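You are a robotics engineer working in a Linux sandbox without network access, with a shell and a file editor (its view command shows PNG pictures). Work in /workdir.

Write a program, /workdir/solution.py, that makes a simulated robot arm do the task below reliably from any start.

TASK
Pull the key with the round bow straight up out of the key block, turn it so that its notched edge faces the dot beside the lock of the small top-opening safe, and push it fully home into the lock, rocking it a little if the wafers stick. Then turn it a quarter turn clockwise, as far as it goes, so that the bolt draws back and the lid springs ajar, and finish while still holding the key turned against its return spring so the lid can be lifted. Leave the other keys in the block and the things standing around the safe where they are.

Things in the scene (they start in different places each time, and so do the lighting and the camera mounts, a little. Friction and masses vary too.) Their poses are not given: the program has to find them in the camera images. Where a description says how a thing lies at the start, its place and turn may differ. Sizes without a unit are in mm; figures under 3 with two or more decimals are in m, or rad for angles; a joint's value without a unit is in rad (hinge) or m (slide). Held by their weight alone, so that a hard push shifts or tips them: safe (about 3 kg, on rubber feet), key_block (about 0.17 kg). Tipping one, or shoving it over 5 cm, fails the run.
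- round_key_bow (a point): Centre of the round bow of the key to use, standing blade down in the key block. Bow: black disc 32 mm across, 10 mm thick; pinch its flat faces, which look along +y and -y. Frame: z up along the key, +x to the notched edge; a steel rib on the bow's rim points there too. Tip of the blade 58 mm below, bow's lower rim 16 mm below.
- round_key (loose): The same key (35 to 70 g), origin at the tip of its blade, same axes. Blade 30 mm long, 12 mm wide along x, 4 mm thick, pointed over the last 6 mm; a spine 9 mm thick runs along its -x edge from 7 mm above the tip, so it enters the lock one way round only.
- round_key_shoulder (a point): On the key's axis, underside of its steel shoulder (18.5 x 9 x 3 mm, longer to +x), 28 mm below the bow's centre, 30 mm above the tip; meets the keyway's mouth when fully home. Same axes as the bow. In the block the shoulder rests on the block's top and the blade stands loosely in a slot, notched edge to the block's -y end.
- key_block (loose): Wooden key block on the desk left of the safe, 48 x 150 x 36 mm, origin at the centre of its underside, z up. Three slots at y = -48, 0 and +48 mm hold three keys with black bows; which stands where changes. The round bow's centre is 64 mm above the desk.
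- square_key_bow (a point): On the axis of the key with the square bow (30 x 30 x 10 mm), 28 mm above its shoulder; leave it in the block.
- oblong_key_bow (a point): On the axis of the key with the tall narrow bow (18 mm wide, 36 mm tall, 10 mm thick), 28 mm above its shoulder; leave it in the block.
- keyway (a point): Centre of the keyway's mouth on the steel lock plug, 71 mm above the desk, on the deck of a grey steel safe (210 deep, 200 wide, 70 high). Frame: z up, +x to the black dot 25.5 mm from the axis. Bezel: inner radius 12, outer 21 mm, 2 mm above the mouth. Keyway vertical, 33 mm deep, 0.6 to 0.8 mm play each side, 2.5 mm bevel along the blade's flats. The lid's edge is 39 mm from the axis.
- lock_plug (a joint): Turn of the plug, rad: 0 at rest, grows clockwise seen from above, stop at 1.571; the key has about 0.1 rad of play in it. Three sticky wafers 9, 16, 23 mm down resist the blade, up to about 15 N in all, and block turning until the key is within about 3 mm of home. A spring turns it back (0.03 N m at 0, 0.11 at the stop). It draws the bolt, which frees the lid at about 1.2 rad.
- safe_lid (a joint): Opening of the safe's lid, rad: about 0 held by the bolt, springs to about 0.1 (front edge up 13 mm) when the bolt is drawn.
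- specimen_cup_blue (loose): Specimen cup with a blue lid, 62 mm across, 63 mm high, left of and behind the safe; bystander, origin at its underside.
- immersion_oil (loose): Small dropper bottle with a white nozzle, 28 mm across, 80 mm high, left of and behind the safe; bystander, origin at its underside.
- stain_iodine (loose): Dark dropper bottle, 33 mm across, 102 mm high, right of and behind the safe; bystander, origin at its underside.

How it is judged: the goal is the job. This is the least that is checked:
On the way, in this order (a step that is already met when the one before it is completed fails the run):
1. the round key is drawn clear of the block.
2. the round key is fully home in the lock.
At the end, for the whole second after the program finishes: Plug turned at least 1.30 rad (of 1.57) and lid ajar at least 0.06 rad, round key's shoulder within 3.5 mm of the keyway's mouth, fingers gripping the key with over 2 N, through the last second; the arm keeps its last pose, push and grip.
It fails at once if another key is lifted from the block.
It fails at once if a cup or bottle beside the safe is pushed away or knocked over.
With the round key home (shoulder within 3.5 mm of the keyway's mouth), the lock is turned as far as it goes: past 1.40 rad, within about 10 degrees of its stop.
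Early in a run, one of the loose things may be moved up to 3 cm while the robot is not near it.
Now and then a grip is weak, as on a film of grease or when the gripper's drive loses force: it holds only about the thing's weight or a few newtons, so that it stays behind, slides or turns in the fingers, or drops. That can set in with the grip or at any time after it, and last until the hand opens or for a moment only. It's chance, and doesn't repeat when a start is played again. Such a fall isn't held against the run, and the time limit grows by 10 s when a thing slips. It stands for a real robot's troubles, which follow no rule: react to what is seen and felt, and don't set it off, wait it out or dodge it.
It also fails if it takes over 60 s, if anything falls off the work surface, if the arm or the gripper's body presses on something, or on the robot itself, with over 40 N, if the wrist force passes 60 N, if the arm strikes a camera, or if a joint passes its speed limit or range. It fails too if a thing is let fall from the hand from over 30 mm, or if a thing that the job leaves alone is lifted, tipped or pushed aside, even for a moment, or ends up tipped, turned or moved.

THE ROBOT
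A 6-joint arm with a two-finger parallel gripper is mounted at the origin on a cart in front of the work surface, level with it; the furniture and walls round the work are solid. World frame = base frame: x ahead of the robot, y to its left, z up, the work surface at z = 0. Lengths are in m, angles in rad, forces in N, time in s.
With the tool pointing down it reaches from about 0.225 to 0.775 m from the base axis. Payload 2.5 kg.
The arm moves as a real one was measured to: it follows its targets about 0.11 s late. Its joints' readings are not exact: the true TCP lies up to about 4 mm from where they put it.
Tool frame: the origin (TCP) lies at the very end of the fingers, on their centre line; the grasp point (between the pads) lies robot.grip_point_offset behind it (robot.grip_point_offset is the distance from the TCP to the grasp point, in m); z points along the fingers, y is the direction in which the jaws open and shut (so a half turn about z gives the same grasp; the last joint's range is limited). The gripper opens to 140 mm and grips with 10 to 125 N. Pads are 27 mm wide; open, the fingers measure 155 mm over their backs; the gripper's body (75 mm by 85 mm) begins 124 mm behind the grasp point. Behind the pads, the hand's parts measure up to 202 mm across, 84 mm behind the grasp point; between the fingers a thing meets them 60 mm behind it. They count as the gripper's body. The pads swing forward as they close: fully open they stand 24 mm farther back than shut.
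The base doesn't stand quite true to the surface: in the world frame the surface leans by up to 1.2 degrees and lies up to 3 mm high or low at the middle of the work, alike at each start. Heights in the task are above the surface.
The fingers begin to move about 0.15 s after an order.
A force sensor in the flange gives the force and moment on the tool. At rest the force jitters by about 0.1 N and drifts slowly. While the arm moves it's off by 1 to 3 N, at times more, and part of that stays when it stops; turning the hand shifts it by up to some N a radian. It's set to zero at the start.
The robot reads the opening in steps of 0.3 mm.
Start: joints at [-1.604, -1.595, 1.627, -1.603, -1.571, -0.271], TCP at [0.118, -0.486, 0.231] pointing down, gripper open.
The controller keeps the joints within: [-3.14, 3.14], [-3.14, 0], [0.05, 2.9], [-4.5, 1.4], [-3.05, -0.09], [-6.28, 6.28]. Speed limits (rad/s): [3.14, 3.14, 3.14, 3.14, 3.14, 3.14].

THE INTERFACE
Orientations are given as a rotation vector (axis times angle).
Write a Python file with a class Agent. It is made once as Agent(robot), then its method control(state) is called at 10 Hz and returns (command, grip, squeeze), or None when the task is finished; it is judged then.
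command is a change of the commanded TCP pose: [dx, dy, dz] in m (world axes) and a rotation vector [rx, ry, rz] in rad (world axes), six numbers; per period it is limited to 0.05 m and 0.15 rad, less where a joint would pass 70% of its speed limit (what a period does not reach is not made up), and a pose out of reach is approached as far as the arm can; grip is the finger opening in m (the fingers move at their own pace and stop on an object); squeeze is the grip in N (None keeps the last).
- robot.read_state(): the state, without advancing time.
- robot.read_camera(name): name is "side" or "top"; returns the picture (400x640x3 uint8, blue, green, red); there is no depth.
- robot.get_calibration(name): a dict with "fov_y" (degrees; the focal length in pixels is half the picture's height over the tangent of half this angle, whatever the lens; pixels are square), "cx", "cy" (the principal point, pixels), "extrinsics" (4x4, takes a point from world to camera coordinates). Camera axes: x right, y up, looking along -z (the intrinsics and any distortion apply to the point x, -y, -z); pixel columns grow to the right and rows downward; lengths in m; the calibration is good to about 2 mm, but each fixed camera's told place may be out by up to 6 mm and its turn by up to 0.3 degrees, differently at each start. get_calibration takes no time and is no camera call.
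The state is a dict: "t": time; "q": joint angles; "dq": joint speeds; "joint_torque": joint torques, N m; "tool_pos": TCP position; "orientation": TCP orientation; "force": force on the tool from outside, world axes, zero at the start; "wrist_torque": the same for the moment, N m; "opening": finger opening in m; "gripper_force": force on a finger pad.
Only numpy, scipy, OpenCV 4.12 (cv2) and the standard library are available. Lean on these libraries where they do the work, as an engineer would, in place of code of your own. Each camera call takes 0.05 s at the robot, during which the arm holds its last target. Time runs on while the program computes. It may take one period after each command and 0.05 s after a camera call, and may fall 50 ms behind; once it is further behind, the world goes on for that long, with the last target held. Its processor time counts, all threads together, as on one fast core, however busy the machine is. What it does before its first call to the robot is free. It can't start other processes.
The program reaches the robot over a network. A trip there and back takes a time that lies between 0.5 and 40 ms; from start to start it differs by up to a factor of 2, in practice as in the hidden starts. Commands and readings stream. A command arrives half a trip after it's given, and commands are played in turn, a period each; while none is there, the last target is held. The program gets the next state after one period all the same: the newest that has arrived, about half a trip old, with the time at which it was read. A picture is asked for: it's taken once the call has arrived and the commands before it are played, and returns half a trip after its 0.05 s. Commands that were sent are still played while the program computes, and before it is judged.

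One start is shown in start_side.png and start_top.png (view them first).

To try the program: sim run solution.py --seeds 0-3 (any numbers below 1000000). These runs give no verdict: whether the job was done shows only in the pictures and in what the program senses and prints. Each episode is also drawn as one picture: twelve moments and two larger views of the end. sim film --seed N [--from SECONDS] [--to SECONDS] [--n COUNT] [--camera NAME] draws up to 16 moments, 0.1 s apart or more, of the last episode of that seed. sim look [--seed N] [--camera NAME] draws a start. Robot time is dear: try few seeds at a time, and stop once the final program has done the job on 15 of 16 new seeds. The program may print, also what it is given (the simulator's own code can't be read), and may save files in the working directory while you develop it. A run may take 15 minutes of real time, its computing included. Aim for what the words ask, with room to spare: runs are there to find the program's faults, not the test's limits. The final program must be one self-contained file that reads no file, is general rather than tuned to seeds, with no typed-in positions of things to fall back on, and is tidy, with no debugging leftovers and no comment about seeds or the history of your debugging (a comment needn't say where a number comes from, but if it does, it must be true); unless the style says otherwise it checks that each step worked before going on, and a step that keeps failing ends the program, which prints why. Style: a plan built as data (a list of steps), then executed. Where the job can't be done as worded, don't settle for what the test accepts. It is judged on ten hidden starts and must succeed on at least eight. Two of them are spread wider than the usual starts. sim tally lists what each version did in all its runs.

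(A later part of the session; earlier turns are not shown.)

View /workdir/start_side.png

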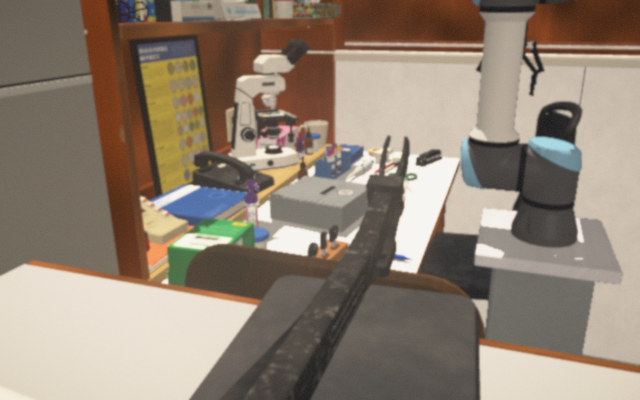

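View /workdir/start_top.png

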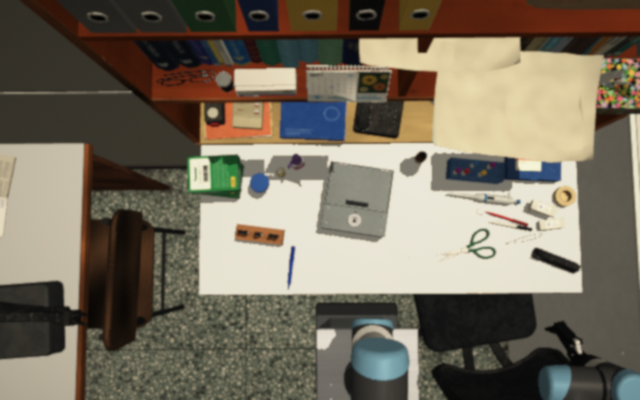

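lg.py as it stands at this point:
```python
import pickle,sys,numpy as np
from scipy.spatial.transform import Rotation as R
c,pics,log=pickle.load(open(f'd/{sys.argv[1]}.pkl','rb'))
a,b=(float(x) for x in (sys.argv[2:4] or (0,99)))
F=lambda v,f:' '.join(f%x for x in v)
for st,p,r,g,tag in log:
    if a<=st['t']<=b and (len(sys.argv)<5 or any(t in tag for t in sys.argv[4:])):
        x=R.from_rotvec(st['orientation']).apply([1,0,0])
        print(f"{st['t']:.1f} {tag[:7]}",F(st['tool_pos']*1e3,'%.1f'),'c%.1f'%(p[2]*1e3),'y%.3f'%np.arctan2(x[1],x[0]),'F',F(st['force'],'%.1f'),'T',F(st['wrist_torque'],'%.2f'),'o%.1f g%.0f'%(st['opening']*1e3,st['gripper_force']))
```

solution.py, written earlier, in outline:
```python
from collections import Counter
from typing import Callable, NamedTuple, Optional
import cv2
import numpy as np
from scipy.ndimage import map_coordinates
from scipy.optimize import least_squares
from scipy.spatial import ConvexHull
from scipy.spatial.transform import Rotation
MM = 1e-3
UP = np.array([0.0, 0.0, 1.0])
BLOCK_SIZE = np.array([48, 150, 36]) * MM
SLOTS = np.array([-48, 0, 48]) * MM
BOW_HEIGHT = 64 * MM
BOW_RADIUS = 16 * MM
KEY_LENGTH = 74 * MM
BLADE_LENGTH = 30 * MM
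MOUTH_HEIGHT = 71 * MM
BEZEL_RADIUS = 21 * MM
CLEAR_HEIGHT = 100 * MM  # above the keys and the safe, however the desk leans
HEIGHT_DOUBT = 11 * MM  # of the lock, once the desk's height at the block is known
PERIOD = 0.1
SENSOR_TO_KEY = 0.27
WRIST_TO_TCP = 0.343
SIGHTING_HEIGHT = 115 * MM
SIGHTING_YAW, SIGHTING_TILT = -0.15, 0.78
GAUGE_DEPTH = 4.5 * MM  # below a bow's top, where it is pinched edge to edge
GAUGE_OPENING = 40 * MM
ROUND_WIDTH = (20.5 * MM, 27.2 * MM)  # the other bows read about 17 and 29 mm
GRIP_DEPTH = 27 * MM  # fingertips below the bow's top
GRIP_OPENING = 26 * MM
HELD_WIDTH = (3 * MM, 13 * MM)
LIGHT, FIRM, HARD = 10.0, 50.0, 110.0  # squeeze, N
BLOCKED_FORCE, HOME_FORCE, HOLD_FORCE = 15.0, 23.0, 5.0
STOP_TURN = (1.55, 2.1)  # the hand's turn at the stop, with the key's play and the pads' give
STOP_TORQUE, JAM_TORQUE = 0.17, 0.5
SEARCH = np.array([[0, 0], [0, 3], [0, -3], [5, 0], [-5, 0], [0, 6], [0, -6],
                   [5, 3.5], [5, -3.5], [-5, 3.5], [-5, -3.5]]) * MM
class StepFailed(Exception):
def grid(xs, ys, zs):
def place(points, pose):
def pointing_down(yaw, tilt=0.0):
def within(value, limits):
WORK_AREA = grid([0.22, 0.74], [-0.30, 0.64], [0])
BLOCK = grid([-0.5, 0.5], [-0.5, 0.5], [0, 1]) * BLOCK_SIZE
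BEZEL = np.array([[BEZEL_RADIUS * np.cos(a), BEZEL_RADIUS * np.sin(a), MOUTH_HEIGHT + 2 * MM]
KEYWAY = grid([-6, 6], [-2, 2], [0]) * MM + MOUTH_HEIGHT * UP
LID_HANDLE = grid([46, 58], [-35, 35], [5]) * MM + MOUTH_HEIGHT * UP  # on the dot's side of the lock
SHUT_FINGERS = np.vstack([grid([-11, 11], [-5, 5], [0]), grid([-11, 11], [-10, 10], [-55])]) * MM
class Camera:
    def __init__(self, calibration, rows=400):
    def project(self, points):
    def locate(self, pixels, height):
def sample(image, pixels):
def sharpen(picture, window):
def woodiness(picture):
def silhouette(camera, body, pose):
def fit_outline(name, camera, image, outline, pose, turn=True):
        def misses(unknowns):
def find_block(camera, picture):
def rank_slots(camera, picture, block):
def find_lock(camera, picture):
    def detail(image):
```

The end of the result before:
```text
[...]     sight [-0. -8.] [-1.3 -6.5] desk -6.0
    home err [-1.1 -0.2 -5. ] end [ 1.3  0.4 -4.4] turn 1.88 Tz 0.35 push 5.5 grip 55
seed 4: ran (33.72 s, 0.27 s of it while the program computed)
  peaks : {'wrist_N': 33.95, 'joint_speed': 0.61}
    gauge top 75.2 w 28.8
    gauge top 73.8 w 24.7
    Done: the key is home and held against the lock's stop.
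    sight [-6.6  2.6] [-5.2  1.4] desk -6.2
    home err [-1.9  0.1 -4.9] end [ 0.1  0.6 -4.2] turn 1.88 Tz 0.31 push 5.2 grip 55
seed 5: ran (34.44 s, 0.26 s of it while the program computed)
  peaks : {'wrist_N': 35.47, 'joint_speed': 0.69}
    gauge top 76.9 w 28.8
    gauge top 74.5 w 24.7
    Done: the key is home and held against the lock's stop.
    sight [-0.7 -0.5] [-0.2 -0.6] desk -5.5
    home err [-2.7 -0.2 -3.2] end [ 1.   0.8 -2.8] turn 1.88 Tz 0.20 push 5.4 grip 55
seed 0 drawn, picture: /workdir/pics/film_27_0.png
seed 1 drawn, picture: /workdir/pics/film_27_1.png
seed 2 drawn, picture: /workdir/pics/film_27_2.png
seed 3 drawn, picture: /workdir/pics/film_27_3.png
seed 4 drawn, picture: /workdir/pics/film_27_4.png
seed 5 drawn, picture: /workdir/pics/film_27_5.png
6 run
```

```bash
cd /workdir; python3 lg.py e0 18.3 19.8; python3 lg.py e0 21 22.3; echo; python3 lg.py e1 22.5 40 insert turn end; cat > ends.py <<'E'
import pickle,sys,cv2,numpy as np
from solution import *
T=[]
for s in sys.argv[1:]:
    c,p,log=pickle.load(open(f'd/e{s}.pkl','rb'))
    x,y=Camera(c['side']).project(log[-1][0]['tool_pos']).astype(int)
    a=cv2.resize(p[-1][1][y-35:y+45,x-90:x+30],None,fx=4,fy=4,interpolation=2)
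    b=cv2.resize(p[-2][1][140:280,200:440],None,fx=2,fy=2,interpolation=2)
    cv2.putText(a,s,(5,25),0,.9,(0,0,255),2);T.append(np.vstack([a,b]))
while len(T)%4:T.append(T[0]*0)
cv2.imwrite('d/v.png',np.vstack([np.hstack(T[i:i+4]) for i in range(0,len(T),4)]))
E
python3 ends.py 0 1 2 3 4 5; cat > tm.py <<'E'
import pickle,sys,itertools
for s in sys.argv[1:]:
    c,p,log=pickle.load(open(f'd/e{s}.pkl','rb'))
    print(s,*[f"{k}@{next(g)[0]['t']:.1f}" for k,g in itertools.groupby(log,lambda l:l[4])])
E
python3 tm.py 0 1 2 3 4 5
```

View /workdir/d/v.png

```text
18.3 grip_ke 497.6 440.1 56.9 c48.1 y-1.439 F 0.2 -0.9 -0.1 T -0.04 0.01 -0.01 o26.1 g0
18.4 grip_ke 497.6 440.1 51.7 c48.1 y-1.439 F -0.0 0.1 0.3 T -0.03 -0.01 -0.01 o26.1 g0
18.5 grip_ke 497.5 440.1 48.8 c48.1 y-1.439 F 0.4 0.1 0.6 T -0.02 -0.01 0.00 o26.1 g0
18.6 grip_ke 497.6 440.1 48.1 c48.1 y-1.439 F -0.0 -0.1 0.5 T -0.01 -0.00 -0.00 o26.1 g0
18.7 grip_ke 497.6 440.1 48.1 c48.1 y-1.439 F 0.2 -0.0 0.4 T -0.02 0.00 -0.01 o26.1 g0
18.8 grip_ke 497.6 440.1 48.1 c48.1 y-1.439 F 0.1 0.0 -0.1 T -0.02 -0.00 0.00 o20.0 g0
18.9 grip_ke 497.6 440.1 48.1 c48.1 y-1.439 F 0.4 -0.5 0.9 T -0.05 0.06 0.00 o9.5 g15
19.0 grip_ke 497.7 440.2 48.2 c48.1 y-1.439 F -0.3 -0.1 1.8 T -0.04 0.14 0.00 o7.8 g55
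19.1 grip_ke 497.7 440.2 48.2 c48.1 y-1.439 F -0.5 -0.1 1.9 T -0.05 0.21 0.01 o7.8 g55
19.2 let_go 497.6 440.2 48.1 c48.1 y-1.439 F -0.3 0.5 1.1 T 0.02 0.11 0.00 o9.2 g24
19.3 let_go 497.6 440.2 48.1 c48.1 y-1.439 F -0.1 0.5 0.9 T 0.01 0.10 0.01 o9.2 g23
19.4 let_go 497.6 440.2 48.1 c48.1 y-1.439 F 0.1 0.3 -0.0 T -0.03 0.01 0.01 o14.9 g0
19.5 grip_ke 497.6 440.1 48.1 c61.0 y-1.439 F 0.3 0.1 0.3 T -0.01 0.00 0.01 o26.1 g0
19.6 grip_ke 497.3 440.0 49.3 c87.0 y-1.439 F -0.0 1.0 -1.5 T -0.01 0.02 -0.00 o26.1 g0
19.7 grip_ke 497.2 439.9 60.2 c100.0 y-1.439 F -0.7 -0.0 -2.6 T -0.02 0.01 -0.00 o26.1 g0
21.0 grip_ke 497.6 440.1 72.4 c70.1 y-1.439 F -0.2 -0.1 0.1 T -0.02 0.01 0.00 o26.1 g0
21.1 grip_ke 497.6 440.1 70.6 c70.1 y-1.439 F 0.0 0.3 0.1 T -0.02 0.01 -0.01 o26.1 g0
21.2 grip_ke 497.6 440.1 70.1 c67.6 y-1.439 F 0.1 0.0 0.5 T -0.01 -0.01 0.01 o26.1 g0
21.3 grip_ke 497.7 440.2 69.8 c62.7 y-1.439 F 0.2 0.0 1.0 T -0.01 0.00 0.00 o26.1 g0
21.4 grip_ke 497.7 440.2 67.8 c55.4 y-1.439 F -0.1 0.7 0.9 T 0.01 0.00 0.01 o26.1 g0
21.5 grip_ke 497.7 440.2 63.3 c50.5 y-1.439 F -0.2 0.4 0.5 T -0.00 -0.01 -0.00 o26.1 g0
21.6 grip_ke 497.6 440.1 56.9 c48.1 y-1.439 F 0.4 1.0 -1.0 T -0.00 0.01 0.00 o26.1 g0
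21.7 grip_ke 497.6 440.1 51.7 c48.1 y-1.439 F 0.5 0.6 -0.3 T 0.02 -0.01 0.01 o26.1 g0
21.8 grip_ke 497.5 440.1 48.8 c48.1 y-1.439 F 0.8 0.6 0.1 T -0.01 0.00 0.01 o26.1 g0
21.9 grip_ke 497.6 440.1 48.1 c48.1 y-1.439 F 0.4 0.3 0.6 T -0.01 -0.01 0.01 o26.1 g0
22.0 grip_ke 497.6 440.1 48.1 c48.1 y-1.439 F 0.3 0.2 0.4 T -0.01 -0.00 -0.00 o26.1 g0
22.1 grip_ke 497.6 440.1 48.1 c48.1 y-1.439 F 0.5 0.3 0.6 T -0.01 -0.01 0.01 o20.0 g0
22.2 grip_ke 497.6 440.1 48.1 c48.1 y-1.439 F 0.1 0.4 0.9 T -0.07 0.06 0.01 o9.5 g15

22.5 insert_ 512.9 -43.8 100.7 c97.8 y0.224 F -3.4 0.1 10.5 T -2.13 1.56 0.07 o7.8 g56
22.6 insert_ 512.9 -44.1 99.9 c98.3 y0.227 F -6.9 0.9 19.7 T -1.64 2.62 0.06 o7.8 g57
22.7 insert_ 513.0 -44.4 99.5 c103.5 y0.243 F -7.2 2.1 23.0 T -1.21 2.97 0.07 o7.8 g57
22.8 insert_ 512.7 -44.4 99.8 c103.5 y0.232 F -3.7 2.2 10.9 T -1.36 1.81 0.07 o7.8 g56
22.9 insert_ 512.7 -44.4 102.2 c103.5 y0.226 F 1.3 4.9 0.3 T -0.62 -0.02 0.09 o7.8 g55
23.0 insert_ 513.7 -46.7 103.4 c102.2 y0.225 F 0.4 5.9 -0.4 T 0.08 0.02 0.10 o7.8 g55
23.1 insert_ 514.0 -47.7 103.3 c100.9 y0.225 F 0.0 7.9 1.0 T 0.66 0.22 0.11 o7.8 g55
23.2 insert_ 514.0 -47.6 102.4 c99.6 y0.225 F -0.5 8.7 2.1 T 1.17 0.56 0.11 o7.8 g55
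23.3 insert_ 513.8 -47.5 101.3 c98.6 y0.225 F -4.4 9.1 7.6 T 1.42 1.75 0.10 o7.8 g55
23.4 insert_ 513.6 -47.4 100.2 c97.9 y0.225 F -7.2 9.2 14.3 T 1.47 3.08 0.10 o7.8 g56
23.5 insert_ 513.6 -47.3 99.7 c98.4 y0.228 F -9.1 9.8 22.9 T 1.51 3.70 0.11 o7.8 g57
23.6 insert_ 513.5 -47.3 99.4 c103.4 y0.243 F -9.1 8.7 24.7 T 1.26 3.58 0.09 o7.8 g57
23.7 insert_ 513.2 -47.1 99.7 c103.4 y0.232 F -5.2 7.4 10.9 T 0.94 2.21 0.10 o7.8 g56
23.8 insert_ 513.1 -46.9 102.0 c103.4 y0.226 F 0.7 5.6 -0.1 T 0.44 0.27 0.08 o7.8 g55
23.9 insert_ 514.3 -46.5 103.2 c103.4 y0.225 F 1.0 5.3 -0.6 T -0.00 0.28 0.09 o7.8 g55
24.0 insert_ 515.9 -45.5 103.3 c103.4 y0.225 F -4.8 3.4 3.2 T -0.80 2.23 0.07 o7.8 g55
24.1 insert_ 516.9 -44.9 103.3 c102.4 y0.225 F -9.4 1.9 6.4 T -1.38 3.78 0.06 o7.8 g55
24.2 insert_ 517.2 -44.7 103.3 c101.4 y0.224 F -10.6 1.6 9.3 T -1.30 4.18 0.07 o7.8 g56
24.3 insert_ 517.1 -44.9 102.9 c101.9 y0.224 F -11.1 2.3 15.7 T -1.02 4.43 0.07 o7.8 g56
24.4 insert_ 516.9 -45.1 102.5 c106.5 y0.224 F -11.5 2.7 17.5 T -1.00 4.51 0.07 o7.8 g57
24.5 insert_ 516.6 -45.1 102.7 c106.5 y0.224 F -8.5 1.9 7.0 T -1.20 3.59 0.07 o7.8 g56
24.6 insert_ 516.7 -44.7 105.1 c106.5 y0.225 F 0.1 5.1 0.1 T -0.11 0.54 0.09 o7.8 g55
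24.7 insert_ 515.4 -44.9 106.3 c106.5 y0.225 F 1.9 5.7 -0.8 T 0.04 -0.04 0.10 o7.8 g55
24.8 insert_ 511.9 -45.5 106.4 c106.5 y0.225 F 0.7 5.1 -0.4 T 0.01 0.04 0.09 o7.8 g55
24.9 insert_ 509.4 -46.0 106.5 c105.2 y0.225 F 1.4 5.5 -1.0 T 0.01 0.06 0.09 o7.8 g55
25.0 insert_ 508.7 -46.2 106.4 c103.9 y0.225 F 1.4 5.3 -0.2 T 0.02 0.02 0.09 o7.8 g55
25.1 insert_ 508.5 -46.2 105.5 c102.6 y0.225 F 2.0 5.5 -0.1 T 0.02 0.01 0.10 o7.8 g55
25.2 insert_ 508.5 -46.2 104.2 c101.3 y0.225 F 1.4 5.5 0.1 T 0.02 -0.01 0.10 o7.8 g55
25.3 insert_ 508.5 -46.2 102.9 c100.0 y0.225 F 1.2 5.7 -0.2 T 0.02 0.00 0.10 o7.8 g55
25.4 insert_ 508.5 -46.2 101.6 c98.7 y0.225 F 1.0 5.4 0.1 T 0.03 -0.00 0.10 o7.8 g55
25.5 insert_ 508.7 -46.2 100.4 c97.4 y0.225 F 2.3 5.5 1.2 T 0.13 -0.42 0.09 o7.8 g55
25.6 insert_ 508.9 -46.2 99.3 c96.1 y0.225 F 3.9 5.8 1.4 T 0.24 -0.96 0.09 o7.8 g55
25.7 insert_ 509.1 -46.1 98.0 c94.8 y0.225 F 4.7 5.9 0.4 T 0.30 -1.21 0.10 o7.8 g55
25.8 insert_ 509.2 -46.1 96.7 c93.5 y0.225 F 4.5 6.5 0.3 T 0.28 -1.08 0.10 o7.8 g55
25.9 insert_ 509.3 -46.1 95.4 c92.4 y0.225 F 2.3 6.3 5.7 T 0.26 -0.40 0.10 o7.8 g55
26.0 insert_ 509.5 -46.2 94.3 c91.3 y0.225 F 1.6 4.9 5.3 T 0.01 -0.04 0.09 o7.8 g55
26.1 insert_ 509.5 -46.2 93.1 c90.1 y0.225 F 0.6 4.5 4.8 T -0.03 0.10 0.08 o7.8 g55
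26.2 insert_ 509.5 -46.2 92.0 c89.0 y0.225 F 1.0 5.2 5.0 T -0.04 0.14 0.10 o7.8 g55
26.3 insert_ 509.4 -46.2 90.7 c87.7 y0.225 F 2.7 5.7 0.1 T 0.01 -0.40 0.09 o7.8 g55
26.4 insert_ 509.4 -46.1 89.4 c86.4 y0.225 F 1.9 5.3 1.1 T 0.10 -0.32 0.09 o7.8 g55
26.5 insert_ 509.5 -46.1 88.3 c85.3 y0.225 F 0.2 5.3 5.9 T 0.14 0.27 0.09 o7.8 g55
26.6 insert_ 509.6 -46.2 87.2 c84.2 y0.225 F -0.0 4.9 6.7 T -0.06 0.38 0.09 o7.8 g55
26.7 insert_ 509.6 -46.3 86.1 c83.2 y0.225 F -0.1 4.4 6.8 T -0.09 0.40 0.09 o7.8 g55
26.8 insert_ 509.5 -46.3 85.0 c82.1 y0.225 F -0.5 4.7 7.2 T -0.10 0.36 0.08 o7.8 g55
26.9 insert_ 509.5 -46.3 83.9 c80.8 y0.225 F 1.0 4.9 1.1 T -0.11 -0.17 0.08 o7.8 g55
27.0 insert_ 509.4 -46.2 82.7 c79.6 y0.225 F 1.5 5.5 3.1 T 0.04 -0.21 0.09 o7.8 g55
27.1 insert_ 509.4 -46.2 81.5 c78.5 y0.225 F 0.8 5.1 6.1 T 0.13 0.06 0.07 o7.8 g55
27.2 insert_ 509.5 -46.3 80.5 c77.5 y0.225 F -0.3 5.2 8.0 T -0.04 0.45 0.09 o7.8 g56
27.3 insert_ 509.5 -46.3 79.4 c76.5 y0.225 F -0.2 4.9 7.9 T -0.10 0.50 0.08 o7.8 g56
27.4 insert_ 509.5 -46.3 78.4 c75.5 y0.225 F -0.6 5.4 8.1 T -0.10 0.43 0.09 o7.8 g56
27.5 insert_ 509.4 -46.4 77.4 c74.6 y0.225 F 0.3 5.0 8.1 T -0.09 0.35 0.09 o7.8 g56
27.6 insert_ 509.3 -46.3 76.3 c73.6 y0.225 F 0.6 5.4 8.8 T 0.06 0.14 0.10 o7.8 g56
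27.7 insert_ 509.5 -46.4 75.8 c74.1 y0.225 F -5.1 6.7 22.7 T 0.55 1.92 0.10 o7.8 g57
27.8 turn_ke 509.6 -46.4 75.6 c74.6 y0.225 F -8.2 7.9 30.2 T 0.86 3.07 0.10 o7.8 g58
27.9 turn_ke 509.6 -46.4 75.7 c75.1 y0.220 F -6.1 7.4 24.8 T 0.63 2.35 0.14 o7.8 g57
28.0 turn_ke 509.3 -46.3 75.8 c75.4 y0.185 F -0.6 6.3 16.2 T 0.41 0.71 0.14 o7.8 g56
28.1 turn_ke 509.0 -46.1 76.0 c75.6 y0.137 F 4.4 5.5 8.8 T 0.16 -0.95 0.15 o7.8 g56
28.2 turn_ke 508.9 -46.0 76.1 c75.6 y0.088 F 7.0 4.9 4.0 T 0.09 -1.80 0.17 o7.8 g55
28.3 turn_ke 509.0 -45.9 76.2 c75.5 y0.038 F 7.4 5.0 3.4 T 0.24 -1.82 0.15 o7.8 g55
28.4 turn_ke 509.1 -45.8 76.2 c75.5 y-0.012 F 4.6 5.3 5.4 T 0.53 -1.16 0.14 o7.8 g55
28.5 turn_ke 509.3 -45.7 76.2 c75.6 y-0.062 F 2.8 5.1 7.5 T 0.67 -0.46 0.16 o7.8 g55
28.6 turn_ke 509.4 -45.7 76.2 c75.7 y-0.113 F 1.9 5.0 7.7 T 0.65 -0.12 0.16 o7.8 g56
28.7 turn_ke 509.4 -45.6 76.2 c75.8 y-0.171 F 2.0 5.3 6.6 T 0.40 -0.19 0.14 o7.8 g55
28.8 turn_ke 509.4 -45.5 76.2 c75.8 y-0.240 F 2.8 4.9 5.4 T 0.34 -0.43 0.14 o7.8 g55
28.9 turn_ke 509.5 -45.4 76.3 c75.8 y-0.322 F 3.3 4.9 5.2 T 0.52 -0.57 0.15 o7.8 g55
29.0 turn_ke 509.5 -45.3 76.3 c75.8 y-0.410 F 4.3 5.3 4.3 T 0.71 -0.65 0.16 o7.8 g55
29.1 turn_ke 509.6 -45.1 76.3 c75.8 y-0.500 F 4.0 5.3 4.4 T 0.88 -0.68 0.16 o7.8 g55
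29.2 turn_ke 509.7 -45.0 76.3 c75.8 y-0.590 F 3.1 5.9 4.0 T 1.04 -0.76 0.15 o7.8 g55
29.3 turn_ke 509.9 -44.8 76.3 c75.8 y-0.680 F 3.5 4.4 4.4 T 1.16 -0.96 0.14 o7.8 g55
29.4 turn_ke 510.1 -44.6 76.3 c75.8 y-0.770 F 4.7 5.3 3.5 T 1.23 -1.24 0.15 o7.8 g55
29.5 turn_ke 510.2 -44.4 76.3 c75.7 y-0.860 F 5.0 4.4 3.9 T 1.09 -1.12 0.16 o7.8 g55
29.6 turn_ke 510.4 -44.3 76.3 c75.7 y-0.950 F 4.4 3.5 4.5 T 0.99 -1.00 0.15 o7.8 g55
29.7 turn_ke 510.6 -44.1 76.3 c75.7 y-1.040 F 3.0 3.3 4.6 T 0.89 -0.93 0.13 o7.8 g55
29.8 turn_ke 510.8 -44.0 76.3 c75.7 y-1.128 F 3.9 2.4 4.8 T 0.77 -0.94 0.14 o7.8 g55
29.9 turn_ke 510.9 -43.9 76.3 c75.7 y-1.202 F 3.1 2.5 4.8 T 0.64 -0.93 0.06 o7.8 g55
30.0 turn_ke 511.1 -43.8 76.3 c75.8 y-1.260 F 3.0 1.4 5.1 T 0.49 -0.85 0.09 o7.8 g55
30.1 turn_ke 511.2 -43.8 76.3 c75.8 y-1.305 F 2.1 1.4 4.6 T 0.37 -0.75 0.09 o7.8 g55
30.2 turn_ke 511.3 -43.7 76.3 c75.8 y-1.345 F 2.2 2.0 4.4 T 0.31 -0.64 0.11 o7.8 g55
30.3 turn_ke 511.4 -43.7 76.3 c75.8 y-1.374 F 1.5 1.1 4.7 T 0.24 -0.51 0.11 o7.8 g55
30.4 turn_ke 511.5 -43.7 76.3 c75.8 y-1.400 F 2.4 1.2 5.4 T 0.21 -0.42 0.12 o7.8 g55
30.5 turn_ke 511.6 -43.7 76.3 c75.8 y-1.425 F 1.3 0.7 5.1 T 0.19 -0.36 0.12 o7.8 g55
30.6 turn_ke 511.6 -43.7 76.3 c75.8 y-1.450 F 0.7 0.5 5.0 T 0.16 -0.39 0.10 o7.8 g55
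30.7 turn_ke 511.7 -43.7 76.3 c75.8 y-1.475 F 0.7 0.7 4.4 T 0.13 -0.41 0.12 o7.8 g55
30.8 turn_ke 511.7 -43.7 76.3 c75.8 y-1.500 F 1.4 0.2 4.7 T 0.10 -0.43 0.13 o7.8 g55
30.9 turn_ke 511.8 -43.6 76.3 c75.8 y-1.525 F 1.1 -0.1 3.9 T 0.11 -0.42 0.12 o7.8 g55
31.0 turn_ke 511.8 -43.6 76.3 c75.8 y-1.550 F 0.4 -0.4 4.4 T 0.10 -0.39 0.11 o7.8 g55
31.1 turn_ke 511.9 -43.6 76.3 c75.8 y-1.575 F -0.0 -0.1 4.5 T 0.10 -0.34 0.13 o7.8 g55
31.2 turn_ke 512.0 -43.6 76.3 c75.8 y-1.600 F -0.1 -0.3 5.3 T 0.10 -0.31 0.18 o7.8 g55
31.3 turn_ke 512.0 -43.6 76.3 c75.8 y-1.625 F -0.4 -0.7 5.2 T 0.11 -0.30 0.28 o7.8 g55
31.4 turn_ke 512.0 -43.6 76.3 c75.8 y-1.648 F -0.0 -0.6 5.4 T 0.06 -0.32 0.33 o7.8 g55
31.5 turn_ke 512.1 -43.6 76.3 c75.8 y-1.655 F 0.1 -0.6 4.7 T 0.10 -0.32 0.31 o7.8 g55
31.6 turn_ke 512.1 -43.6 76.3 c75.8 y-1.656 F -0.4 -0.4 4.8 T 0.09 -0.25 0.33 o7.8 g55
31.7 end 512.1 -43.6 76.3 c75.8 y-1.656 F -0.7 -0.8 5.1 T 0.10 -0.16 0.32 o7.8 g55
31.8 end 512.1 -43.6 76.3 c75.8 y-1.656 F -1.1 -0.6 5.3 T 0.10 -0.10 0.33 o7.8 g55
0 survey@0.0 sight_fingers@0.1 look_at_block@3.8 find_round_key@5.0 look_at_lock@14.9 grip_key@15.0 let_go@19.2 grip_key@19.5 pull_key@22.5 carry_key@24.0 insert_key@25.9 turn_key@31.3 end@35.2
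1 survey@0.0 sight_fingers@0.1 look_at_block@3.5 find_round_key@4.9 look_at_lock@10.7 grip_key@10.8 pull_key@15.0 carry_key@16.5 insert_key@18.7 turn_key@27.8 end@31.7
2 survey@0.0 sight_fingers@0.1 look_at_block@3.8 find_round_key@5.1 look_at_lock@10.6 grip_key@10.7 pull_key@14.9 carry_key@16.4 insert_key@18.5 turn_key@23.8 end@27.7
3 survey@0.0 sight_fingers@0.1 look_at_block@3.8 find_round_key@5.1 look_at_lock@10.6 grip_key@10.7 pull_key@14.9 carry_key@16.4 insert_key@18.6 turn_key@23.9 end@27.8
4 survey@0.0 sight_fingers@0.1 look_at_block@3.7 find_round_key@5.0 look_at_lock@15.3 grip_key@15.4 pull_key@19.6 carry_key@21.1 insert_key@23.1 turn_key@28.3 end@32.2
5 survey@0.0 sight_fingers@0.1 look_at_block@4.5 find_round_key@5.8 look_at_lock@16.0 grip_key@16.1 pull_key@20.3 carry_key@21.8 insert_key@23.9 turn_key@29.0 end@32.9
```

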